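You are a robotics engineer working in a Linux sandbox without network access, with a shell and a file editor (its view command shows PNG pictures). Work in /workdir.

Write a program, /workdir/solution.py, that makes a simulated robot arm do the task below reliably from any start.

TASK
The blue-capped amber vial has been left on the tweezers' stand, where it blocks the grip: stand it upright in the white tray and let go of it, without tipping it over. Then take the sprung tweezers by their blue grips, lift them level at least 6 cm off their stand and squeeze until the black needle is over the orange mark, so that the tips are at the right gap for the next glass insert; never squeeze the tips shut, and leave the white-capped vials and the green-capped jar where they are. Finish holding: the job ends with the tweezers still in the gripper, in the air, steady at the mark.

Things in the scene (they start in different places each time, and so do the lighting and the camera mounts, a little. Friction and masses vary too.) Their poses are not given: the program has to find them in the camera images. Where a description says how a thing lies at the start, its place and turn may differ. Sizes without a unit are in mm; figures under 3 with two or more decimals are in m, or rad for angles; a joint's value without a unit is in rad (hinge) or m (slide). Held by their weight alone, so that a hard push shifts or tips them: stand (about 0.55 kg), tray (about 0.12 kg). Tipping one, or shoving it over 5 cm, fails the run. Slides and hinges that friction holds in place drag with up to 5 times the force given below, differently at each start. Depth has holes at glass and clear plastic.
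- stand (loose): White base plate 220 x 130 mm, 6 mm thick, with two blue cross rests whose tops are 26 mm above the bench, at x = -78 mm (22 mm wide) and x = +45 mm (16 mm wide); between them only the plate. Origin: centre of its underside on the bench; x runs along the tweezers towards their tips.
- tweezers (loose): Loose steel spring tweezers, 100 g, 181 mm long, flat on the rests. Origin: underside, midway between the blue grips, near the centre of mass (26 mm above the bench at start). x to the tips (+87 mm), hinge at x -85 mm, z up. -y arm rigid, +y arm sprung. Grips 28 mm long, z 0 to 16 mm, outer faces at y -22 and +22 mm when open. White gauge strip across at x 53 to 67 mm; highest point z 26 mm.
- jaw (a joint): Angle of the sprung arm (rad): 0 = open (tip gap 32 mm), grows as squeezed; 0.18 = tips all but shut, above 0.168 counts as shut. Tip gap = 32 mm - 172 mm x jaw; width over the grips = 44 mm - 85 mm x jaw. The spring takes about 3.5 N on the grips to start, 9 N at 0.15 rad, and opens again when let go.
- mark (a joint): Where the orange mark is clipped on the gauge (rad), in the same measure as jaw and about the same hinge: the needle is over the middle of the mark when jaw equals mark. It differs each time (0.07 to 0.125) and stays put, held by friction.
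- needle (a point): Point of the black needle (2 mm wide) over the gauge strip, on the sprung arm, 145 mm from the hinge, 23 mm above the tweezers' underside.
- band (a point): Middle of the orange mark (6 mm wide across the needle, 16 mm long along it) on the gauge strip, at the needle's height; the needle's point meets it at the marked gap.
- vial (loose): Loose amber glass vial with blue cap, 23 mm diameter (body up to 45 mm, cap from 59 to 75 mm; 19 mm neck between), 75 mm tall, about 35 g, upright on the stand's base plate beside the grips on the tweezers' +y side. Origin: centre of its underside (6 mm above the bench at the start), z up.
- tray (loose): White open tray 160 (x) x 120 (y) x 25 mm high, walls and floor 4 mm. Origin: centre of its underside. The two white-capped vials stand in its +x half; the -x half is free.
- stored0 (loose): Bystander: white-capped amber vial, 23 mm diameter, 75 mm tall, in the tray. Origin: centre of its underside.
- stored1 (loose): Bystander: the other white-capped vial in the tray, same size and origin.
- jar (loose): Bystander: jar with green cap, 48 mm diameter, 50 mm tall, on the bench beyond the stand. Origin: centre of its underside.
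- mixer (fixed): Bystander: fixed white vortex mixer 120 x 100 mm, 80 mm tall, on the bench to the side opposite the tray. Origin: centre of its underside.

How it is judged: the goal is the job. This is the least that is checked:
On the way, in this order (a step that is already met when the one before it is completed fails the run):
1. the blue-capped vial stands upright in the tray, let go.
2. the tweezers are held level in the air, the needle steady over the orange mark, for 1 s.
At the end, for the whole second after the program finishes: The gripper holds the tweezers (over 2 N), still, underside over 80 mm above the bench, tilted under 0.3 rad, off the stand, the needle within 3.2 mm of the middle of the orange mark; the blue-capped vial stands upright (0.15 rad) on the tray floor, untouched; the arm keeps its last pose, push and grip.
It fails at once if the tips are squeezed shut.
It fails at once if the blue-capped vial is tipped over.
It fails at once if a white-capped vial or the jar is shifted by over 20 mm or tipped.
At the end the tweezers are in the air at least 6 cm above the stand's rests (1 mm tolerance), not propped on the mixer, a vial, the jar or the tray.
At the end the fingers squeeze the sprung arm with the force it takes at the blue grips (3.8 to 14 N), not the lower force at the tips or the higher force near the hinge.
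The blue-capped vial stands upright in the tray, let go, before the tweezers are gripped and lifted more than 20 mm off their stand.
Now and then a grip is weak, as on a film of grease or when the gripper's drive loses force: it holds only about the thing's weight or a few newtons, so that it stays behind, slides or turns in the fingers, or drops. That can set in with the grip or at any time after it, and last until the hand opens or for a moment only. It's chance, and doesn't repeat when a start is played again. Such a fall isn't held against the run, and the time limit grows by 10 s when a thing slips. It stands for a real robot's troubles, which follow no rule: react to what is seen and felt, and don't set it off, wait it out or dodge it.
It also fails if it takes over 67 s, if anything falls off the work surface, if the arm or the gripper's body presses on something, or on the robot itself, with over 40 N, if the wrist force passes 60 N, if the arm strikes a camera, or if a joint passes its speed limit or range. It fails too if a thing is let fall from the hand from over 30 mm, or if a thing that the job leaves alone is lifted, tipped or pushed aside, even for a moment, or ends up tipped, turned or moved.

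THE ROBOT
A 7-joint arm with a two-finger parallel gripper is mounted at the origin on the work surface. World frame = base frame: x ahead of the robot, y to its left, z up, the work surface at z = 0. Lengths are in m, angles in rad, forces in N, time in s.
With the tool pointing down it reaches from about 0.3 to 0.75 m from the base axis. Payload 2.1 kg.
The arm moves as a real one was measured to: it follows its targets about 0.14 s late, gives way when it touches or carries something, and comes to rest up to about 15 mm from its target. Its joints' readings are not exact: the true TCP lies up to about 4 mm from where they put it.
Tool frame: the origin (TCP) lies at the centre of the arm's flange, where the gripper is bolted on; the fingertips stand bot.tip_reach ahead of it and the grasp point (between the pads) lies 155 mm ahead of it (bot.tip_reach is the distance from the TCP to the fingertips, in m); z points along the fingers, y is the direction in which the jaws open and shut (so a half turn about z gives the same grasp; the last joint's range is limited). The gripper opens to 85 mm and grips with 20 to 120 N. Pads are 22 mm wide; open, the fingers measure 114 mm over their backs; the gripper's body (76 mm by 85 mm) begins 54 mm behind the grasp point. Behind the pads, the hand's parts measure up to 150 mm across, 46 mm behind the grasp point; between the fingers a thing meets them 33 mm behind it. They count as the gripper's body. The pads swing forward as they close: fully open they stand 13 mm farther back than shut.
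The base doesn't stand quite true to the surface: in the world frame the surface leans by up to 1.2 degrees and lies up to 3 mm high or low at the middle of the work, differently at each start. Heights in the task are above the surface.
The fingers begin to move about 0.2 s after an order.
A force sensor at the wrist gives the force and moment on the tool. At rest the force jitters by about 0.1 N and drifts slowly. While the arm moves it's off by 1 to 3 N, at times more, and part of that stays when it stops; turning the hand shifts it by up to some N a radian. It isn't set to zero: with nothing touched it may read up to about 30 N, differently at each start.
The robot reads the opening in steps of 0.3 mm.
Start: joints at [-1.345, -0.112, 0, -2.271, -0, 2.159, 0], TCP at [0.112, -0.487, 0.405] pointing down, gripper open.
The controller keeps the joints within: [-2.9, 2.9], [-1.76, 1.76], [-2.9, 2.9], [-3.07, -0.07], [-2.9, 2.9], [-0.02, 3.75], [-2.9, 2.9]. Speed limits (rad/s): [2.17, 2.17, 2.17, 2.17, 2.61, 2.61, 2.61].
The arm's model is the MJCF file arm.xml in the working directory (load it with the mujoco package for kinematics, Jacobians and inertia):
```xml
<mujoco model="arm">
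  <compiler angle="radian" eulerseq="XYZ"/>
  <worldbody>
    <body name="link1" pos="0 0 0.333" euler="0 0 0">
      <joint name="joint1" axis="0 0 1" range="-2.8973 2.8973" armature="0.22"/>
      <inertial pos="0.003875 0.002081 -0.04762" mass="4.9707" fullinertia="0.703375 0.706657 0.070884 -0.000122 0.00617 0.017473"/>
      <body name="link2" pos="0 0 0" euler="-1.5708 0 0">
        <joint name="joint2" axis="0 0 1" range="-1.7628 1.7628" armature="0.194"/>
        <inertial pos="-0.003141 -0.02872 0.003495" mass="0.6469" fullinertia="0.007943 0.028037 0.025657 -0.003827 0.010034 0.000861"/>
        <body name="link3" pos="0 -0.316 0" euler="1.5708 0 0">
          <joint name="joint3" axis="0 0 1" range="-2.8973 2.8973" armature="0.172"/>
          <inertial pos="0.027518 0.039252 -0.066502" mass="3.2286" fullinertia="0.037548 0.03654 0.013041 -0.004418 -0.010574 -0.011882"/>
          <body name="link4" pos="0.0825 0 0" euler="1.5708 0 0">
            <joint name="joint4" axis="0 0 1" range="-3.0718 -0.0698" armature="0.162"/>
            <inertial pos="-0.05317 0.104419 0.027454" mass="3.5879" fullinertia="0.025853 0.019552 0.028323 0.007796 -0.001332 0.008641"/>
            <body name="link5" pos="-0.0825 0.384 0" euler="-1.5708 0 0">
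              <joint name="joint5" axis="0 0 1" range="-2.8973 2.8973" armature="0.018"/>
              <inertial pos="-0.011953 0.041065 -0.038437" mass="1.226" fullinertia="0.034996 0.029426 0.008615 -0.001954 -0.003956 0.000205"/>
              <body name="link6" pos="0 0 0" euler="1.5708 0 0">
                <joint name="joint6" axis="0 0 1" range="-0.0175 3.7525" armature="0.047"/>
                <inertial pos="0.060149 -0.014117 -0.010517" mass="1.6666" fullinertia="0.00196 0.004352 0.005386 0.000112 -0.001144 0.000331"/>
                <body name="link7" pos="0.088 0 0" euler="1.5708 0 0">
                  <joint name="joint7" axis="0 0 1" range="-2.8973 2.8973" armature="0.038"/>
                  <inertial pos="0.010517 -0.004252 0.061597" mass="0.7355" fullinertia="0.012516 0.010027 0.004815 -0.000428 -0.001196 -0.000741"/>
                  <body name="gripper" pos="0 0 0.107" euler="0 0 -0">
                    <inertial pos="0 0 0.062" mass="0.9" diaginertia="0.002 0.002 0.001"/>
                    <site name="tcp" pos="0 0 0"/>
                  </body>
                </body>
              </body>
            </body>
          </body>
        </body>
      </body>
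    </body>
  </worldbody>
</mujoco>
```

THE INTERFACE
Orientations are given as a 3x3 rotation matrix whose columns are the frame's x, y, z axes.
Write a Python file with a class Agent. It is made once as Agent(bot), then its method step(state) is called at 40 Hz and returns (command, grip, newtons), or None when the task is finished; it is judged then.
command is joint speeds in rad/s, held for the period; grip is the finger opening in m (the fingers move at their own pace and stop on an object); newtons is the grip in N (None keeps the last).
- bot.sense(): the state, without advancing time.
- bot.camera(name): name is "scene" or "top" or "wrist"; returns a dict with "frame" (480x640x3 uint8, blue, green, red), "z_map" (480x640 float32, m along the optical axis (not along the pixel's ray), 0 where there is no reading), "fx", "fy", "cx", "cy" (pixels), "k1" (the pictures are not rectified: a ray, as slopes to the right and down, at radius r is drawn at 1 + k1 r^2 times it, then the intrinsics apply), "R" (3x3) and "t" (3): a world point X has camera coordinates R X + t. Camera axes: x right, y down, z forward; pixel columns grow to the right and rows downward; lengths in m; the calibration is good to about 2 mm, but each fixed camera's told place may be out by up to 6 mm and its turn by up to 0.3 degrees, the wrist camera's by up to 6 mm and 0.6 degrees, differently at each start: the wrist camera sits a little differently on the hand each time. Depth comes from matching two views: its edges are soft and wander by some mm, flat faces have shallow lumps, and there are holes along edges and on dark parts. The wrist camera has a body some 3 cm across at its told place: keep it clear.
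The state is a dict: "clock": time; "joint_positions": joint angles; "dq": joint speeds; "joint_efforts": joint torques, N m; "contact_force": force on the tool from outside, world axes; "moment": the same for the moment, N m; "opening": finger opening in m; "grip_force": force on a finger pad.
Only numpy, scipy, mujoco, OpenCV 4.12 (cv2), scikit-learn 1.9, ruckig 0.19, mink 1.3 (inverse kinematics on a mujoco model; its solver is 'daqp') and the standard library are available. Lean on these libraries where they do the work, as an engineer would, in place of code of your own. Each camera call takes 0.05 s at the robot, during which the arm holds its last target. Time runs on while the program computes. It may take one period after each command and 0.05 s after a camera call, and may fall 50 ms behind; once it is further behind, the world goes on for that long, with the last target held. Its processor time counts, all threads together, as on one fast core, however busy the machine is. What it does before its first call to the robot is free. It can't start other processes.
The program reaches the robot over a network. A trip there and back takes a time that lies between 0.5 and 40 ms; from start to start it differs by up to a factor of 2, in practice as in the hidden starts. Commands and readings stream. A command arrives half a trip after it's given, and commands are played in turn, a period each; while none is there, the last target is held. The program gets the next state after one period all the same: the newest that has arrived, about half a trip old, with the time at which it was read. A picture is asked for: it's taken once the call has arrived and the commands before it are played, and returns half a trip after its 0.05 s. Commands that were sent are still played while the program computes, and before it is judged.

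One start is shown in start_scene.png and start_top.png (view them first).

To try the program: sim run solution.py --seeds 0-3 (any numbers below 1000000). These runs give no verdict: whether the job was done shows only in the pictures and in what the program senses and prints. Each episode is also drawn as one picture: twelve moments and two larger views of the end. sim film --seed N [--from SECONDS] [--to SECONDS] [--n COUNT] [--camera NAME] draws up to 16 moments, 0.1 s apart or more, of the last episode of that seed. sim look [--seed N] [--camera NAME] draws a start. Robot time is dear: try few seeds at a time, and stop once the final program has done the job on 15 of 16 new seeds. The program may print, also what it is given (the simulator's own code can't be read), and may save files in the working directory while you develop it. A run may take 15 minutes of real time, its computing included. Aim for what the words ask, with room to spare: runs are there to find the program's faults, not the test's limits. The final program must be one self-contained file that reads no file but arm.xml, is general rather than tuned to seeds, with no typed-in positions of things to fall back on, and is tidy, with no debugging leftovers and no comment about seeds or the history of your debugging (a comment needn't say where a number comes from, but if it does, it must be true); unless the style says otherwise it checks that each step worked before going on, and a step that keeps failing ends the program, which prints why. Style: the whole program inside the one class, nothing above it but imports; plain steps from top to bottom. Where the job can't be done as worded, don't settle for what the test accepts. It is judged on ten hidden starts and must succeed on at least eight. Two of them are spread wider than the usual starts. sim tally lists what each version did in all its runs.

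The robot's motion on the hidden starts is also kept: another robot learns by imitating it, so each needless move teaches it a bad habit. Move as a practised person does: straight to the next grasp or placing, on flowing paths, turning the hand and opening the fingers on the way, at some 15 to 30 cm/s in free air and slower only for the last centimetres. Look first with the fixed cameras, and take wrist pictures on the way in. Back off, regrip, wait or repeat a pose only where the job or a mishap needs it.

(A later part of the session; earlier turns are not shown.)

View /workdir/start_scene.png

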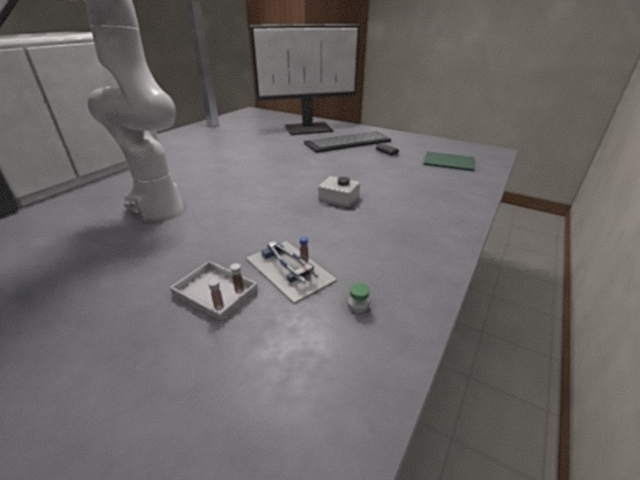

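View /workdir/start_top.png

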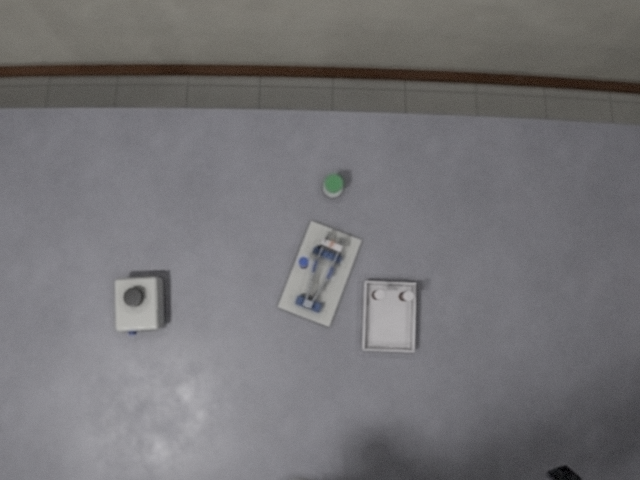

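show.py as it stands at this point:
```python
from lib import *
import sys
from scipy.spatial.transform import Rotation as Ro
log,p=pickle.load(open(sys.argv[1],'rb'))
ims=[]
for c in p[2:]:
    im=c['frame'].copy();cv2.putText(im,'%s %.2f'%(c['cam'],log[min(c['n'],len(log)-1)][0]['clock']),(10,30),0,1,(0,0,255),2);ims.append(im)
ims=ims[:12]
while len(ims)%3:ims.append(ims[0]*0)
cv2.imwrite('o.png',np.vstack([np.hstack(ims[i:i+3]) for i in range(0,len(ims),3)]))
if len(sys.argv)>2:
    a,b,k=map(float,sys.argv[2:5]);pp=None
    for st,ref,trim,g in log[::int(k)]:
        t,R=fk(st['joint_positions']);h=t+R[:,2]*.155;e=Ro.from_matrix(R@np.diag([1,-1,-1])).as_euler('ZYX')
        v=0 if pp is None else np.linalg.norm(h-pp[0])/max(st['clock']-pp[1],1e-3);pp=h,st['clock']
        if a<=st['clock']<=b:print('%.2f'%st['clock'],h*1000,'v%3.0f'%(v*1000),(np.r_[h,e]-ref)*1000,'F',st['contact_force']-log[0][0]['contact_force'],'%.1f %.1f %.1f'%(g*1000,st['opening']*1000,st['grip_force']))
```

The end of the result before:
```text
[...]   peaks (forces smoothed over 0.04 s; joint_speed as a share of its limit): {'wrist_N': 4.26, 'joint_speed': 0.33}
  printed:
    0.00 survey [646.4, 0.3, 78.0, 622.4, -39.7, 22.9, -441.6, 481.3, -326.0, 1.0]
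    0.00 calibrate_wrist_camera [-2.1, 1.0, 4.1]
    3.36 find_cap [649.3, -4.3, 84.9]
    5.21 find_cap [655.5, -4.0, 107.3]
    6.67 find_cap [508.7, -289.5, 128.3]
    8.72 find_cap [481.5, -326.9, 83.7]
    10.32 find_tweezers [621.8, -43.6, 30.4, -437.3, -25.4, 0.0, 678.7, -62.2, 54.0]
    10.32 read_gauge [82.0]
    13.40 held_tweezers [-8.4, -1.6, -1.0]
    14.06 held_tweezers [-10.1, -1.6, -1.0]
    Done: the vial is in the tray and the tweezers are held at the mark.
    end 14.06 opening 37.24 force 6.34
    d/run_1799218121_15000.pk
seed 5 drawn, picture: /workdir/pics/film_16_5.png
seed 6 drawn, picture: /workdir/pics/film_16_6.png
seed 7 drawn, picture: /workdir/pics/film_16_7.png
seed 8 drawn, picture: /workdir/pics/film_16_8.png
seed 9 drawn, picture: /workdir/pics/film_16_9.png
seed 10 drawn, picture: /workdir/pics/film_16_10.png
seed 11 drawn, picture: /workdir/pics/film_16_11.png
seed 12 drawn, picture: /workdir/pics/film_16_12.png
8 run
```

```bash
cd /workdir; python show.py d/run_1799218116_12896.pk 4.2 7.0 2; echo; python show.py d/run_1799218087_10912.pk 3.0 10.5 2
```

```bash
cd /workdir; python show.py d/run_1799218121_15000.pk 3.2 14 3
```

```text
4.21 [520.4 -14.2  76.1] v  5 [ 1.6 -0.5 -1.8  5.1  3.3  1.1] F [-0.2 -0.3 -0.2] 12.0 33.1 0.0
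4.26 [520.6 -14.2  76.2] v  4 [ 1.8 -0.5 -1.8  5.1  2.6  1.2] F [-0.1 -0.2  0. ] 12.0 25.4 0.0
4.31 [520.8 -14.2  76.3] v  6 [ 2.  -0.5 -1.7  4.9  1.6  1.4] F [0.1 0.  0.5] 12.0 21.9 25.2
4.36 [521.  -14.2  76.3] v  2 [ 2.1 -0.5 -1.7  4.5  1.1  1.5] F [ 0.2 -0.2 -0. ] 12.0 21.9 25.2
4.41 [521.  -14.2  76.3] v  0 [ 2.2 -0.5 -2.1  4.1  1.   1.5] F [ 0.  -0.4  0.2] 12.0 21.9 25.3
4.46 [521.  -14.2  76.3] v  0 [ 2.2 -0.5 -3.5  3.5  1.   1.5] F [ 0.  -0.6  0. ] 12.0 21.9 25.3
4.51 [521.  -14.2  76.3] v  0 [ 2.2 -0.5 -6.7  3.   1.   1.5] F [-0.  -0.5  0.1] 12.0 21.9 25.3
4.56 [521.  -14.2  76.3] v  0 [  2.2  -0.5 -11.7   2.3   1.    1.5] F [ 0.  -0.5 -0.2] 12.0 22.3 12.7
4.61 [521.  -14.2  76.4] v  1 [  2.2  -0.5 -18.    1.7   0.9   1.6] F [ 0.  -0.6 -0.7] 12.0 22.3 8.3
4.66 [521.3 -14.2  76.9] v 12 [  2.5  -0.5 -22.8   1.1  -0.1   1.8] F [-0.5 -0.6 -1.1] 12.0 22.6 7.8
4.71 [521.7 -14.3  78.5] v 32 [  2.9  -0.6 -24.8   0.5  -1.8   2.1] F [ 0.2 -0.7 -1.9] 12.0 22.6 7.7
4.76 [521.9 -14.3  81.2] v 54 [  3.1  -0.6 -23.6   0.1  -2.7   2.3] F [-0.2  0.  -1.2] 12.0 22.6 7.7
4.81 [522.  -14.3  84.7] v 71 [  3.2  -0.6 -20.   -0.3  -3.4   2.4] F [-0.1 -0.6 -0.2] 12.0 22.6 7.7
4.86 [522.1 -14.3  88.6] v 77 [  3.3  -0.6 -15.9  -0.7  -4.5   2.5] F [ 0.2 -0.2  0. ] 12.0 22.6 7.7
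4.91 [522.3 -14.3  92.2] v 72 [  3.5  -0.6 -11.4  -0.9  -5.8   2.8] F [-0.2 -0.2 -0. ] 12.0 22.6 7.7
4.96 [522.5 -14.3  95. ] v 57 [ 3.7 -0.6 -6.7 -1.1 -7.   3. ] F [ 0.2 -0.2  0.1] 12.0 22.6 7.7
5.01 [522.6 -14.3  96.8] v 36 [ 3.8 -0.6 -2.1 -1.2 -7.9  3.2] F [-0.3 -0.7  0.4] 12.0 22.6 7.7
5.06 [522.6 -14.3  97.4] v 12 [ 3.8 -0.6  1.7 -1.2 -8.4  3.3] F [ 0.3 -0.6  0.5] 12.0 22.6 7.7
5.11 [521.9 -14.2  96.9] v 18 [ 3.1 -0.5  4.3 -1.2 -7.1  3. ] F [ 0.1 -0.8 -0.2] 12.0 22.6 7.7
5.16 [520.4 -14.1  95.8] v 38 [ 1.6 -0.4  6.  -1.2 -4.2  2.3] F [-0.8 -0.6  0.1] 12.0 22.6 7.7
5.21 [518.4 -14.   94.4] v 49 [-0.4 -0.3  6.5 -1.2 -0.6  1.5] F [-0.7 -0.2 -0.5] 12.0 22.6 7.7
5.26 [516.4 -13.8  92.8] v 50 [-2.4 -0.1  6.5 -1.1  2.5  0.9] F [-0.4 -0.4 -0.5] 12.0 22.6 7.7
5.31 [515.  -13.7  91.3] v 43 [-3.8 -0.   6.3 -1.1  4.3  0.5] F [ 0.1 -0.7 -0.3] 12.0 22.6 7.7
5.36 [514.  -13.6  89.7] v 36 [-4.8  0.1  6.1 -1.   5.   0.3] F [-0.1 -0.3 -0.6] 12.0 22.6 7.7
5.41 [513.6 -13.5  88.3] v 31 [-5.3  0.2  5.8 -1.   5.2  0.3] F [ 0.2 -0.  -0.8] 12.0 22.6 7.7
5.46 [513.5 -13.4  86.9] v 28 [-5.3  0.3  5.7 -0.9  5.   0.4] F [-0.  -0.5 -0.6] 12.0 22.6 7.7
5.51 [513.7 -13.4  85.5] v 28 [-5.1  0.3  5.6 -0.9  4.5  0.5] F [ 0.2  0.1 -0.3] 12.0 22.6 7.7
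5.56 [513.9 -13.4  84.1] v 28 [-4.9  0.3  5.5 -0.9  3.8  0.7] F [-0.6 -0.3 -0.4] 12.0 22.6 7.7
5.61 [514.1 -13.4  82.7] v 28 [-4.7  0.3  5.3 -0.9  3.3  0.8] F [-0.2 -0.   0.2] 12.0 22.6 7.7
5.66 [514.3 -13.4  81.3] v 28 [-4.5  0.3  5.2 -0.9  2.7  1. ] F [-0.1 -0.1 -0. ] 12.0 22.6 7.7
5.71 [514.4 -13.4  79.9] v 28 [-4.4  0.3  5.  -0.9  2.3  1.1] F [ 0.2 -0.4 -0.2] 12.0 22.6 7.7
5.76 [514.6 -13.4  78.6] v 27 [-4.2  0.3  4.9 -0.9  1.9  1.2] F [-0.6 -0.5 -0.8] 12.0 22.6 7.7
5.81 [514.7 -13.4  77.3] v 27 [-4.1  0.3  4.8 -0.9  1.5  1.3] F [-0.1 -0.4 -0.7] 12.0 22.6 7.7
5.86 [514.8 -13.4  76. ] v 26 [-4.   0.3  4.8 -0.9  1.2  1.4] F [ 0.4 -0.5  0.2] 12.0 22.6 7.8
5.91 [515.  -13.4  74.9] v 22 [-3.8  0.3  5.  -1.   0.4  1.6] F [0.1 0.3 0.3] 12.0 22.6 7.7
5.96 [515.2 -13.4  74. ] v 19 [-3.6  0.3  5.3 -1.  -0.4  1.8] F [ 0.3 -0.2  0.5] 12.0 22.6 7.7
6.01 [515.4 -13.4  73.1] v 18 [-3.4  0.3  5.7 -1.  -0.9  1.9] F [-0.2 -0.2  0.8] 12.0 22.6 7.7
6.06 [515.5 -13.4  72.2] v 18 [-3.3  0.3  5.8 -1.  -1.3  2. ] F [-0.2 -0.3  0.9] 12.0 22.6 7.7
6.11 [515.6 -13.4  71.2] v 19 [-3.2  0.3  5.2 -1.  -1.5  2.1] F [-0.4 -0.9  0.6] 12.0 22.6 7.7
6.16 [515.6 -13.4  70.2] v 20 [-3.2  0.3  4.2 -1.1 -1.5  2.1] F [-0.3 -0.9  0.5] 66.0 22.6 7.7
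6.21 [515.6 -13.3  69.3] v 18 [-3.2  0.4  3.3 -1.1 -1.2  2. ] F [-0.6 -0.5  0.2] 66.0 22.6 7.7
6.26 [515.8 -13.4  68.6] v 15 [-3.   0.3  2.6 -1.1 -0.7  1.9] F [-0.3 -0.4  0.3] 66.0 22.6 7.7
6.31 [516.1 -13.4  68.1] v 11 [-2.8  0.3  2.1 -1.1 -0.3  1.9] F [-0.2 -0.5  0.1] 66.0 22.6 7.7
6.36 [516.5 -13.4  67.9] v 10 [-2.3  0.3  1.9 -1.1 -0.3  1.9] F [-0.2 -0.2  0.3] 66.0 22.6 7.7
6.41 [516.9 -13.4  67.7] v 10 [-1.9  0.3  1.7 -1.1 -0.4  1.9] F [-0.2 -0.1  0.1] 66.0 28.5 0.0
6.46 [517.3 -13.4  67.5] v  9 [-1.5  0.3  1.5 -1.1 -0.4  1.9] F [-0.3 -0.2  0.6] 66.0 35.8 0.0
6.51 [517.7 -13.4  67.3] v  8 [-1.1  0.3  1.3 -1.1 -0.4  1.9] F [-0.1 -0.3  0.3] 66.0 43.2 0.0
6.56 [518.  -13.4  67.1] v  7 [-0.8  0.3  1.1 -1.1 -0.4  1.9] F [-0.2 -0.4  0.3] 66.0 50.8 0.0
6.61 [518.3 -13.4  67. ] v  6 [-0.6  0.3  1.  -1.1 -0.4  1.9] F [-0.1 -0.3  0.4] 66.0 58.1 0.0
6.66 [518.5 -13.4  66.9] v  4 [-0.4  0.3  0.5 -1.1 -0.4  1.9] F [ 0.  -0.5  0.1] 66.0 65.1 0.0
6.71 [518.6 -13.4  66.9] v  3 [-0.2  0.3 -1.  -1.1 -0.5  2. ] F [ 0.1 -0.5  0.2] 66.0 66.1 0.0
6.76 [518.8 -13.4  66.9] v  3 [-0.   0.3 -4.  -1.1 -0.8  2. ] F [-0.2 -0.4  0.1] 66.0 66.1 0.0
6.81 [519.1 -13.4  67.1] v  8 [ 0.3  0.3 -9.  -1.  -1.4  2.2] F [-0.2 -0.5  0.1] 66.0 66.1 0.0
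6.86 [519.9 -13.4  67.6] v 18 [  1.1   0.3 -15.5  -1.   -2.7   2.5] F [-0.4 -0.4  0.1] 66.0 66.1 0.0
6.91 [521.  -13.4  68.5] v 29 [  2.2   0.3 -22.8  -1.   -4.    2.7] F [-0.5 -0.3 -0.2] 66.0 66.1 0.0
6.96 [522.2 -13.4  70.1] v 39 [  3.3   0.3 -29.9  -1.   -3.4   2.6] F [-0.1 -0.2 -0.9] 66.0 66.1 0.0

3.01 [493.6 -17.8 155.7] v169 [-16.1  -8.7  10.   -6.8   5.1  -0.9] F [ 1.3 -0.8  0.2] 50.0 50.1 0.0
3.11 [500.7 -10.7 150.1] v115 [-9.2 -1.7  8.2  7.4  7.6 -1.1] F [0.4 0.1 0.4] 50.0 50.1 0.0
3.16 [502.6  -9.3 147.3] v 73 [-7.4 -0.5  9.7 10.1  8.6 -1.2] F [ 0.6 -1.1  0.7] 50.0 50.1 0.0
3.21 [503.8  -9.  144.4] v 63 [-6.4 -0.4 11.5 10.7  8.4 -1.1] F [ 0.9 -0.6  1.1] 50.0 50.1 0.0
3.26 [504.6  -9.2 141.4] v 63 [-5.9 -0.8 13.5 10.3  7.8 -0.9] F [-0.9 -0.4  1.2] 50.0 50.1 0.0
3.31 [505.4  -9.5 138.2] v 66 [-5.4 -1.3 16.   9.8  6.9 -0.7] F [-0.4 -0.8  1.4] 50.0 50.1 0.0
3.36 [506.3  -9.7 134.7] v 72 [-4.7 -1.8 18.7  9.4  5.6 -0.3] F [ 0.3 -0.2  0.6] 50.0 50.1 0.0
3.41 [507.3  -9.8 130.7] v 82 [-3.8 -2.  21.4  9.1  4.1  0.1] F [-1.1 -0.5  0.2] 50.0 50.1 0.0
3.46 [508.3  -9.8 126.1] v 95 [-2.8 -2.  23.7  9.1  2.7  0.5] F [-1.5 -0.8  0.2] 50.0 50.1 0.0
3.51 [509.3  -9.8 120.7] v108 [-1.8 -2.  24.7  9.1  1.6  0.8] F [-0.4 -0.1  0.3] 50.0 50.1 0.0
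3.56 [510.2  -9.8 114.7] v121 [-0.9 -2.  24.3  9.1  0.8  1.1] F [ 0.5 -1.2  0.6] 50.0 50.1 0.0
3.61 [510.8  -9.8 108.3] v130 [-0.2 -2.  22.5  9.1  0.7  1.3] F [-0.6  0.1  0.3] 50.0 50.1 0.0
3.66 [511.2  -9.8 101.6] v134 [ 0.2 -2.  19.6  9.   1.2  1.3] F [-0.  0. -1.] 50.0 50.1 0.0
3.71 [511.4  -9.8  95.1] v130 [ 0.3 -2.  16.   9.   2.2  1.3] F [ 0.9 -0.1 -0.7] 50.0 50.1 0.0
3.76 [511.4  -9.7  89. ] v121 [ 0.3 -1.9 12.1  8.9  3.4  1.1] F [-0.  -1.2 -0.7] 50.0 50.1 0.0
3.81 [511.2  -9.6  83.8] v105 [ 0.2 -1.8  8.   8.4  4.7  1. ] F [ 0.1 -0.6 -1.3] 50.0 50.1 0.0
3.86 [511.1  -9.5  79.5] v 85 [-0.  -1.7  4.2  7.6  5.7  0.8] F [ 0.6 -0.8 -1.1] 12.0 50.1 0.0
3.91 [510.9  -9.3  76.4] v 64 [-0.1 -1.5  1.2  6.7  6.4  0.7] F [ 0.2 -0.4 -1.4] 12.0 50.1 0.0
3.96 [510.9  -9.   74.3] v 42 [-0.2 -1.2 -0.9  5.7  6.8  0.7] F [-0.2 -0.6 -0.5] 12.0 50.1 0.0
4.01 [510.9  -8.7  73.2] v 22 [-0.1 -0.9 -1.9  4.7  6.6  0.7] F [ 0.3 -0.7 -0.5] 12.0 50.1 0.0
4.06 [511.1  -8.5  73. ] v  8 [ 0.  -0.7 -2.2  3.8  6.   0.8] F [ 0.1 -0.6  0.1] 12.0 50.1 0.0
4.11 [511.4  -8.2  73.1] v  9 [ 0.3 -0.4 -2.1  2.9  4.9  1.1] F [-0.1 -0.5 -0.1] 12.0 44.2 0.0
4.16 [511.7  -7.9  73.2] v  7 [ 0.6 -0.1 -2.   2.2  3.9  1.3] F [-0.  -0.7 -0.3] 12.0 36.9 0.0
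4.21 [511.9  -7.7  73.3] v  6 [ 0.8  0.1 -1.9  1.6  3.1  1.5] F [ 0.1 -0.8  0.1] 12.0 29.2 0.0
4.26 [512.1  -7.6  73.3] v  5 [ 1.   0.2 -1.9  1.   2.5  1.6] F [-0.7 -0.1  3.8] 12.0 21.9 22.8
4.31 [512.4  -7.5  73.4] v  7 [ 1.3  0.3 -1.7  0.5  1.3  1.9] F [-0.7 -0.9  0.5] 12.0 21.9 25.4
4.36 [512.5  -7.4  73.5] v  1 [ 1.4  0.4 -1.8  0.1  1.1  1.9] F [-0.2 -0.7  0.1] 12.0 21.9 25.4
4.41 [512.5  -7.4  73.5] v  0 [ 1.4  0.4 -2.7 -0.2  1.   2. ] F [-0.  -0.6  0. ] 12.0 21.9 25.3
4.46 [512.5  -7.4  73.5] v  0 [ 1.4  0.4 -4.9 -0.5  1.   2. ] F [ 0.  -0.4  0.1] 12.0 21.9 25.3
4.51 [512.5  -7.4  73.5] v  0 [ 1.4  0.4 -9.  -0.7  1.   2. ] F [-0.1 -0.5 -0. ] 12.0 21.9 25.3
4.56 [512.5  -7.4  73.5] v  0 [  1.4   0.4 -14.8  -0.9   1.    2. ] F [-0.  -0.6 -0.2] 12.0 22.6 6.5
4.61 [512.6  -7.4  73.7] v  5 [  1.5   0.4 -20.   -1.1   0.6   2.1] F [ 0.1 -0.6 -0.8] 12.0 22.6 3.0
4.66 [513.   -7.5  74.6] v 21 [  1.9   0.3 -22.6  -1.2  -1.    2.4] F [ 0.7 -0.5 -1.1] 12.0 22.6 2.6
4.71 [513.4  -7.5  76.6] v 40 [  2.3   0.3 -22.2  -1.3  -2.4   2.7] F [-0.  -0.2 -1. ] 12.0 22.6 2.6
4.76 [513.6  -7.5  79.3] v 56 [  2.5   0.3 -19.5  -1.4  -3.3   2.9] F [-0.2  0.3 -0.6] 12.0 21.6 27.8
4.81 [513.8  -7.5  82.5] v 64 [  2.7   0.3 -16.   -1.4  -4.3   3. ] F [-0.7 -0.5 -0.9] 12.0 21.6 27.8
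4.86 [514.   -7.5  85.6] v 61 [  2.9   0.3 -12.1  -1.4  -5.5   3.2] F [-0.8  0.2  0.3] 12.0 21.6 27.8
4.91 [514.2  -7.5  88.1] v 50 [ 3.1  0.3 -7.7 -1.4 -6.7  3.4] F [-0.3  0.2 -0.6] 12.0 21.6 27.8
4.96 [514.4  -7.5  89.7] v 33 [ 3.3  0.3 -3.5 -1.4 -7.5  3.6] F [-0.6 -0.1  0.3] 12.0 21.6 27.8
5.01 [514.5  -7.5  90.3] v 12 [ 3.4  0.3 -0.1 -1.4 -8.   3.7] F [-0.1 -0.4  0.6] 12.0 21.6 27.8
5.06 [514.3  -7.5  90.2] v  5 [ 3.2  0.3  2.5 -1.4 -7.6  3.6] F [-0.1 -0.   0.2] 12.0 21.6 27.8
5.11 [513.7  -7.5  89.8] v 14 [ 2.6  0.3  4.1 -1.4 -6.6  3.4] F [ 0.3  0.1 -0.1] 12.0 21.6 27.8
5.16 [512.8  -7.5  89.1] v 23 [ 1.7  0.3  4.9 -1.4 -4.8  3. ] F [ 0.8 -0.5  0.4] 12.0 21.6 27.8
5.21 [511.6  -7.5  88.2] v 29 [ 0.5  0.3  5.5 -1.4 -2.6  2.5] F [-0.  -0.8  0.4] 12.0 21.6 27.8
5.26 [510.5  -7.5  87.1] v 31 [-0.6  0.3  5.7 -1.4 -0.   1.9] F [ 0.3 -0.5 -0.1] 12.0 21.6 27.8
5.31 [509.4  -7.5  86. ] v 31 [-1.6  0.3  5.7 -1.4  2.5  1.3] F [ 0.5 -0.8 -0.8] 12.0 21.6 27.8
5.36 [508.7  -7.4  84.7] v 29 [-2.4  0.4  5.8 -1.4  4.8  0.8] F [ 0.1 -0.2 -0.7] 12.0 21.6 27.8
5.41 [508.3  -7.4  83.5] v 25 [-2.8  0.4  5.8 -1.4  6.   0.5] F [ 0.3 -0.2 -0.7] 12.0 21.6 27.9
5.46 [508.3  -7.4  82.3] v 25 [-2.8  0.4  5.8 -1.4  6.3  0.5] F [ 0.2 -0.3 -1.2] 12.0 21.6 27.9
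5.51 [508.3  -7.4  81. ] v 26 [-2.7  0.4  5.8 -1.4  6.1  0.6] F [-0.1 -0.9 -0.3] 12.0 21.6 27.9
5.56 [508.5  -7.4  79.7] v 27 [-2.6  0.4  5.7 -1.4  5.7  0.7] F [ 0.6 -0.8 -0.5] 12.0 21.6 27.9
5.61 [508.7  -7.4  78.3] v 27 [-2.4  0.4  5.6 -1.4  5.1  0.8] F [ 0.4 -0.7 -0.9] 12.0 21.6 27.9
5.66 [509.5  -7.5  77.8] v 19 [-1.6  0.4  2.  -1.5  2.3  1.5] F [-0.8 -1.1  3.6] 66.0 21.6 28.1
5.71 [510.   -7.5  77.9] v 11 [-1.1  0.3  2.1 -1.5  0.2  2. ] F [ 0.2 -1.   2.6] 66.0 21.6 28.1
5.76 [510.   -7.5  77.9] v  0 [-1.   0.3  2.1 -1.5  0.2  2. ] F [-0.4 -0.8  1.9] 66.0 21.6 28.1
5.81 [510.1  -7.5  77.9] v  0 [-1.   0.3  2.1 -1.5  0.2  2. ] F [-0.1 -1.   2.1] 66.0 21.6 28.1
5.86 [510.1  -7.5  77.9] v  0 [-1.   0.3  2.1 -1.5  0.1  2. ] F [-0.2 -1.   2.1] 66.0 21.6 28.1
5.91 [510.   -7.5  77.8] v  2 [-1.1  0.3  2.  -1.5  0.3  2. ] F [ 0.3 -0.7  0.3] 66.0 27.5 0.0
5.96 [509.9  -7.4  77.6] v  4 [-1.2  0.4  1.8 -1.5  0.7  1.9] F [ 0.1 -0.6  0.3] 66.0 34.8 0.0
6.01 [509.8  -7.4  77.4] v  4 [-1.3  0.4  1.7 -1.5  1.   1.8] F [ 0.1 -0.6  0.1] 66.0 42.5 0.0
6.06 [509.7  -7.4  77.3] v  4 [-1.3  0.4  1.5 -1.5  1.3  1.7] F [ 0.3 -0.6  0. ] 66.0 49.8 0.0
6.11 [509.7  -7.4  77.2] v  2 [-1.4  0.4  1.4 -1.5  1.5  1.7] F [ 0.2 -0.6 -0.1] 66.0 57.4 0.0
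6.16 [509.7  -7.4  77.1] v  2 [-1.4  0.4  0.9 -1.5  1.7  1.7] F [ 0.3 -0.6  0.1] 66.0 64.4 0.0
6.21 [509.7  -7.4  77.1] v  0 [-1.4  0.4 -0.5 -1.5  1.7  1.7] F [ 0.2 -0.6 -0.1] 66.0 66.1 0.0
6.26 [509.7  -7.4  77.1] v  0 [-1.4  0.4 -3.7 -1.5  1.7  1.7] F [ 0.3 -0.6 -0.1] 66.0 66.1 0.0
6.31 [509.7  -7.4  77.1] v  0 [-1.4  0.4 -8.7 -1.5  1.7  1.7] F [ 0.3 -0.6 -0.1] 66.0 66.1 0.0
6.36 [509.7  -7.4  77.1] v  1 [ -1.4   0.4 -15.2  -1.5   1.6   1.7] F [ 0.1 -0.6 -0.3] 66.0 66.1 0.0
6.41 [510.2  -7.4  77.5] v 12 [ -0.9   0.4 -22.1  -1.5   0.7   1.9] F [-0.1 -0.6 -0.8] 66.0 66.1 0.0
6.46 [511.1  -7.5  78.7] v 31 [  0.    0.3 -28.2  -1.5  -0.6   2.2] F [ 0.2 -0.4 -1.3] 66.0 66.1 0.0
6.51 [512.   -7.5  81.3] v 54 [  0.9   0.3 -32.2  -1.4  -0.4   2.1] F [ 1.  -0.9 -1.5] 50.0 66.1 0.0
6.56 [512.9  -7.5  85.4] v 85 [  1.8   0.3 -33.8  -1.4   0.4   1.9] F [ 0.2 -1.5 -1.5] 50.0 66.1 0.0
6.61 [513.8  -7.6  91. ] v112 [  2.7   0.2 -33.   -1.4   0.8   1.7] F [ 0.2 -0.1 -1.7] 50.0 66.1 0.0
6.66 [514.7  -7.6  97.4] v130 [  3.6   0.2 -31.3  -1.4   0.4   1.6] F [ 2.  -0.4  0.7] 50.0 66.1 0.0
6.71 [515.3  -7.6 104.2] v137 [  4.2   0.2 -30.1  -1.3  -0.6   1.8] F [-0.1 -0.5  0.4] 50.0 66.1 0.0
6.76 [515.6  -7.6 111. ] v135 [  4.5   0.2 -30.4  -1.3  -1.8   1.9] F [-0.1 -1.9 -0.1] 50.0 60.2 0.0
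6.81 [515.4  -7.6 117.5] v131 [  4.3   0.2 -32.2  -1.2  -2.4   1.9] F [-0.3 -0.3  0. ] 50.0 52.9 0.0
6.86 [514.8  -7.6 124. ] v131 [  3.7   0.2 -34.6  -1.1  -2.1   1.7] F [ 0.3  0.6 -1.6] 50.0 50.1 0.0
6.91 [514.1  -7.6 130.8] v137 [  3.    0.2 -36.5  -1.   -1.2   1.4] F [ 0.2  0.  -1.2] 50.0 50.1 0.0
6.96 [513.5  -7.6 138.2] v148 [  2.4   0.2 -37.   -1.   -0.1   0.9] F [ 0.3 -0.4 -1.5] 50.0 50.1 0.0
7.01 [512.9  -7.6 146.1] v159 [  1.8   0.2 -34.9  -0.9   0.8   0.6] F [ 0.4 -0.4 -0.5] 50.0 50.1 0.0
7.06 [512.6  -7.6 154.4] v166 [  1.5   0.2 -29.8  -0.9   0.8   0.4] F [-0.3 -0.2  0.8] 50.0 50.1 0.0
7.11 [512.4  -7.6 162.5] v162 [  1.3   0.2 -22.   -0.8  -0.2   0.5] F [-0.9 -0.8  0.4] 50.0 50.1 0.0
7.16 [512.2  -7.6 169.6] v142 [  1.2   0.2 -12.8  -0.9  -2.4   0.9] F [-1.1 -0.8  1.3] 50.0 50.1 0.0
7.27 [511.7  -7.7 178.9] v 86 [ 0.8  0.1  0.3 -0.9 -7.5  1.9] F [ 0.  -1.3  1.4] 50.0 50.1 0.0
7.32 [511.8  -7.6 180.2] v 26 [ 1.4 -0.1  6.5 -0.9 -8.8  2.2] F [-0.6 -0.5  1.2] 50.0 50.1 0.0
7.37 [511.5  -7.6 179.9] v  8 [ 1.8 -0.4 11.9 -0.9 -8.1  2. ] F [ 0.5 -0.6  0.5] 50.0 50.1 0.0
7.42 [510.4  -7.6 178.5] v 36 [ 1.3 -0.6 17.2 -0.8 -5.2  1.4] F [-0.2 -0.9  1. ] 50.0 50.1 0.0
7.47 [508.9  -7.5 176.1] v 58 [ 0.2 -0.6 21.9 -0.7 -2.1  0.7] F [ 0.5 -0.9  1. ] 50.0 50.1 0.0
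7.52 [507.7  -7.4 172.3] v 79 [-1.  -0.5 25.6 -0.5 -0.7  0.4] F [-0.2 -0.2  1.1] 50.0 50.1 0.0
7.57 [506.8  -7.3 167.2] v103 [-1.9 -0.4 28.  -0.3 -0.3  0.3] F [-0.3 -1.   0.8] 50.0 50.1 0.0
7.62 [506.1  -7.2 161. ] v126 [-2.6 -0.2 29.3 -0.1 -0.2  0.4] F [-0.3 -1.6  0.1] 50.0 50.1 0.0
7.67 [505.5  -7.  153.8] v144 [-3.1 -0.1 29.6  0.1  0.   0.5] F [-1.3 -0.6  0.2] 50.0 50.1 0.0
7.72 [505.2  -7.  146. ] v156 [-3.4 -0.  29.3  0.2  0.5  0.5] F [ 0.1 -0.5  0.3] 50.0 50.1 0.0
7.77 [505.1  -6.9 137.9] v162 [-3.6  0.  28.6  0.2  1.2  0.5] F [0.6 0.1 0.1] 50.0 50.1 0.0
7.82 [505.2  -6.8 129.7] v164 [-3.5  0.1 27.5  0.2  1.9  0.5] F [-0.6 -0.8 -0.9] 50.0 50.1 0.0
7.87 [505.4  -6.8 121.6] v163 [-3.3  0.1 25.7  0.2  2.6  0.5] F [-0.1 -1.3 -0.3] 50.0 50.1 0.0
7.92 [505.8  -6.8 113.6] v159 [-2.9  0.1 23.4  0.2  3.2  0.5] F [ 1.3 -0.9 -0.6] 50.0 50.1 0.0
7.97 [506.2  -6.8 106.1] v151 [-2.5  0.2 20.5  0.2  3.9  0.5] F [ 0.9  0.  -0.2] 50.0 50.1 0.0
8.02 [506.6  -6.7  99. ] v141 [-2.1  0.2 17.2  0.2  4.5  0.5] F [ 1.   0.6 -0.7] 50.0 50.1 0.0
8.07 [506.8  -6.7  92.6] v128 [-1.9  0.2 13.7  0.1  5.1  0.5] F [ 0.8 -0.7 -0.3] 50.0 50.1 0.0
8.12 [506.9  -6.7  87. ] v112 [-1.7  0.2 10.2  0.1  5.7  0.5] F [ 0.3 -1.3 -0.9] 50.0 50.1 0.0
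8.17 [507.   -6.7  82.3] v 94 [-1.7  0.3  6.6 -0.1  6.1  0.5] F [-0.3 -1.  -0.4] 50.0 50.1 0.0
8.22 [507.   -6.6  78.6] v 74 [-1.7  0.3  3.4 -0.2  6.4  0.5] F [ 0.  -0.7 -1.6] 12.0 50.1 0.0
8.27 [507.   -6.6  75.9] v 54 [-1.7  0.3  0.8 -0.4  6.5  0.5] F [ 0.2 -0.  -1.1] 12.0 50.1 0.0
8.32 [507.1  -6.6  74.2] v 34 [-1.6  0.3 -0.9 -0.5  6.3  0.6] F [ 0.2 -0.5 -0.5] 12.0 50.1 0.0
8.37 [507.2  -6.6  73.4] v 17 [-1.5  0.3 -1.7 -0.6  5.9  0.7] F [ 0.3 -0.6 -0.4] 12.0 50.1 0.0
8.42 [507.4  -6.6  73.3] v  5 [-1.3  0.3 -1.8 -0.8  5.1  0.9] F [ 0.2 -0.5 -0.4] 12.0 50.1 0.0
8.47 [507.7  -6.6  73.4] v  7 [-0.9  0.3 -1.7 -0.8  3.9  1.2] F [ 0.4 -0.4 -0.2] 12.0 44.2 0.0
8.52 [508.   -6.6  73.5] v  5 [-0.7  0.3 -1.6 -0.9  3.   1.4] F [ 0.2 -0.4 -0.2] 12.0 36.9 0.0
8.57 [508.1  -6.6  73.5] v  4 [-0.5  0.4 -1.6 -1.   2.4  1.6] F [ 0.5 -0.3 -0.2] 12.0 29.2 0.0
8.62 [508.3  -6.6  73.6] v  3 [-0.4  0.4 -1.5 -1.1  1.8  1.7] F [-0.4 -0.1  2.5] 12.0 21.9 22.5
8.67 [508.6  -6.6  73.7] v  6 [-0.1  0.4 -1.4 -1.1  0.8  1.8] F [ 0.1 -0.4  0.4] 12.0 21.9 25.6
8.72 [508.6  -6.6  73.7] v  1 [-0.1  0.4 -1.5 -1.   0.7  1.8] F [ 0.3 -0.5  0.3] 12.0 21.9 25.6
8.77 [508.6  -6.6  73.7] v  0 [-0.1  0.3 -2.4 -1.   0.6  1.6] F [ 0.3 -0.3  0.1] 12.0 21.9 25.6
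8.82 [508.6  -6.6  73.7] v  0 [-0.1  0.3 -4.6 -0.9  0.6  1.5] F [ 0.1 -0.5  0.3] 12.0 21.9 25.6
8.87 [508.6  -6.6  73.7] v  0 [-0.1  0.3 -8.7 -0.8  0.5  1.3] F [ 0.2 -0.5  0.3] 12.0 21.9 25.6
8.92 [508.6  -6.6  73.7] v  0 [ -0.    0.3 -14.1  -0.6   0.5   1.2] F [-0.1 -0.6 -0.2] 12.0 22.6 4.2
8.97 [509.   -6.6  74. ] v  9 [  0.3   0.3 -18.1  -0.4  -0.2   1.2] F [-0.2 -0.6 -0.4] 12.0 22.6 0.8
9.02 [509.9  -6.7  74.9] v 26 [  1.2   0.3 -19.7  -0.3  -2.2   1.6] F [-0.6 -0.3 -0.6] 12.0 22.6 0.8
9.07 [510.8  -6.7  76.6] v 39 [  2.1   0.3 -18.5  -0.3  -3.6   1.9] F [-0.1 -0.6 -0.5] 12.0 21.6 27.6
9.12 [511.5  -6.7  78.9] v 47 [  2.9   0.2 -16.2  -0.3  -4.5   2. ] F [-0.2  0.2  0.3] 12.0 21.6 27.6
9.17 [512.1  -6.7  81.2] v 49 [  3.4   0.2 -13.3  -0.2  -5.5   2.2] F [ 0.  -0.4  0.8] 12.0 21.6 27.6
9.22 [512.4  -6.7  83.3] v 41 [ 3.7  0.2 -9.9 -0.3 -6.5  2.4] F [-0.2 -0.4 -0.2] 12.0 21.6 27.6
9.27 [512.5  -6.7  84.8] v 31 [ 3.8  0.2 -6.3 -0.2 -7.   2.4] F [ 0.  -0.5  0.5] 12.0 21.6 27.6
9.32 [512.6  -6.8  85.6] v 16 [ 3.9  0.2 -3.2 -0.1 -7.4  2.4] F [-0.  -0.5  0.7] 12.0 21.6 27.6
9.37 [512.5  -6.8  85.7] v  1 [ 3.9  0.2 -0.9  0.1 -7.5  2.3] F [-0.2 -0.5 -0.3] 12.0 21.6 27.6
9.42 [512.4  -6.8  85.6] v  3 [ 3.7  0.1  0.7  0.2 -7.   2.1] F [ 0.  -0.5 -0.1] 12.0 21.6 27.6
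9.47 [512.2  -6.8  85.5] v  5 [ 3.5  0.1  2.1  0.2 -6.7  1.8] F [ 0.  -0.5 -0.3] 12.0 21.6 27.6
9.52 [511.7  -6.8  85.2] v 11 [ 3.1  0.1  3.2  0.2 -5.9  1.5] F [ 0.1 -1.  -0.2] 12.0 21.6 27.6
9.57 [511.   -6.8  84.7] v 17 [ 2.4  0.1  3.9  0.2 -4.6  1.1] F [ 0.  -0.8  0. ] 12.0 21.6 27.6
9.62 [510.1  -6.8  84. ] v 22 [ 1.5  0.1  4.5  0.1 -2.9  0.6] F [ 0.2 -0.7  0.4] 12.0 21.6 27.6
9.67 [509.2  -6.8  83.2] v 25 [ 0.6  0.1  4.9  0.1 -1.   0.1] F [ 0.2 -0.7  0.2] 12.0 21.6 27.6
9.72 [508.4  -6.8  82.2] v 26 [-0.3  0.1  5.2  0.1  1.1 -0.4] F [ 0.6 -0.3 -0.2] 12.0 21.6 27.6
9.77 [507.6  -6.8  81.2] v 26 [-1.1  0.1  5.4  0.1  3.3 -1. ] F [ 0.4 -1.2  0.3] 12.0 21.6 27.6
9.82 [507.   -6.8  80.1] v 25 [-1.7  0.1  5.6  0.   5.4 -1.5] F [-0.4 -0.4 -0.3] 12.0 21.6 27.6
9.87 [506.6  -6.8  79. ] v 23 [-2.   0.1  5.7 -0.   6.6 -1.8] F [-0.2 -0.4 -0. ] 12.0 21.6 27.6
9.92 [506.6  -6.8  77.8] v 23 [-2.1  0.1  5.8 -0.1  6.9 -1.9] F [ 0.  -0.2 -0.3] 12.0 21.6 27.6
9.97 [506.7  -6.8  76.6] v 25 [-2.   0.1  5.8 -0.1  6.6 -1.8] F [-0.1 -0.5 -0.5] 12.0 21.6 27.6
10.02 [506.9  -6.8  75.3] v 26 [-1.8  0.1  5.8 -0.1  6.  -1.7] F [-1.8 -0.9  7.1] 12.0 21.6 28.5
10.07 [507.9  -6.9  75.4] v 21 [-0.8  0.   7.1 -0.   2.1 -1.1] F [ 0.7 -0.8  2.1] 12.0 21.6 27.7
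10.12 [508.3  -6.9  75.3] v  8 [-0.4  0.   2.   0.   0.6 -0.8] F [-0.4 -0.8  4. ] 66.0 21.6 28.0
10.17 [508.4  -6.9  75.4] v  2 [-0.3 -0.   2.   0.   0.2 -0.8] F [-0.4 -0.4  2.8] 66.0 21.6 27.9
10.22 [508.4  -6.9  75.4] v  0 [-0.3 -0.   2.   0.1  0.2 -0.8] F [-0.2 -0.6  2.7] 66.0 21.6 27.9
10.27 [508.4  -6.9  75.4] v  0 [-0.3 -0.   2.   0.   0.2 -0.8] F [-0.3 -0.5  2.5] 66.0 21.6 27.9
10.32 [508.4  -6.9  75.3] v  1 [-0.3 -0.   2.   0.   0.2 -0.8] F [-0.1 -0.5 -0.3] 66.0 24.0 0.0
10.37 [508.3  -6.9  75.2] v  4 [-0.4 -0.   1.8  0.   0.5 -0.9] F [-0.1 -0.6 -0.2] 66.0 31.3 0.0
10.42 [508.2  -6.9  75. ] v  3 [-0.4  0.   1.7  0.1  0.8 -0.9] F [ 0.1 -0.4 -0.1] 66.0 38.6 0.0
10.47 [508.2  -6.9  74.9] v  3 [-0.5 -0.   1.5  0.   1.  -1. ] F [ 0.1 -0.2 -0.1] 66.0 46.3 0.0
```

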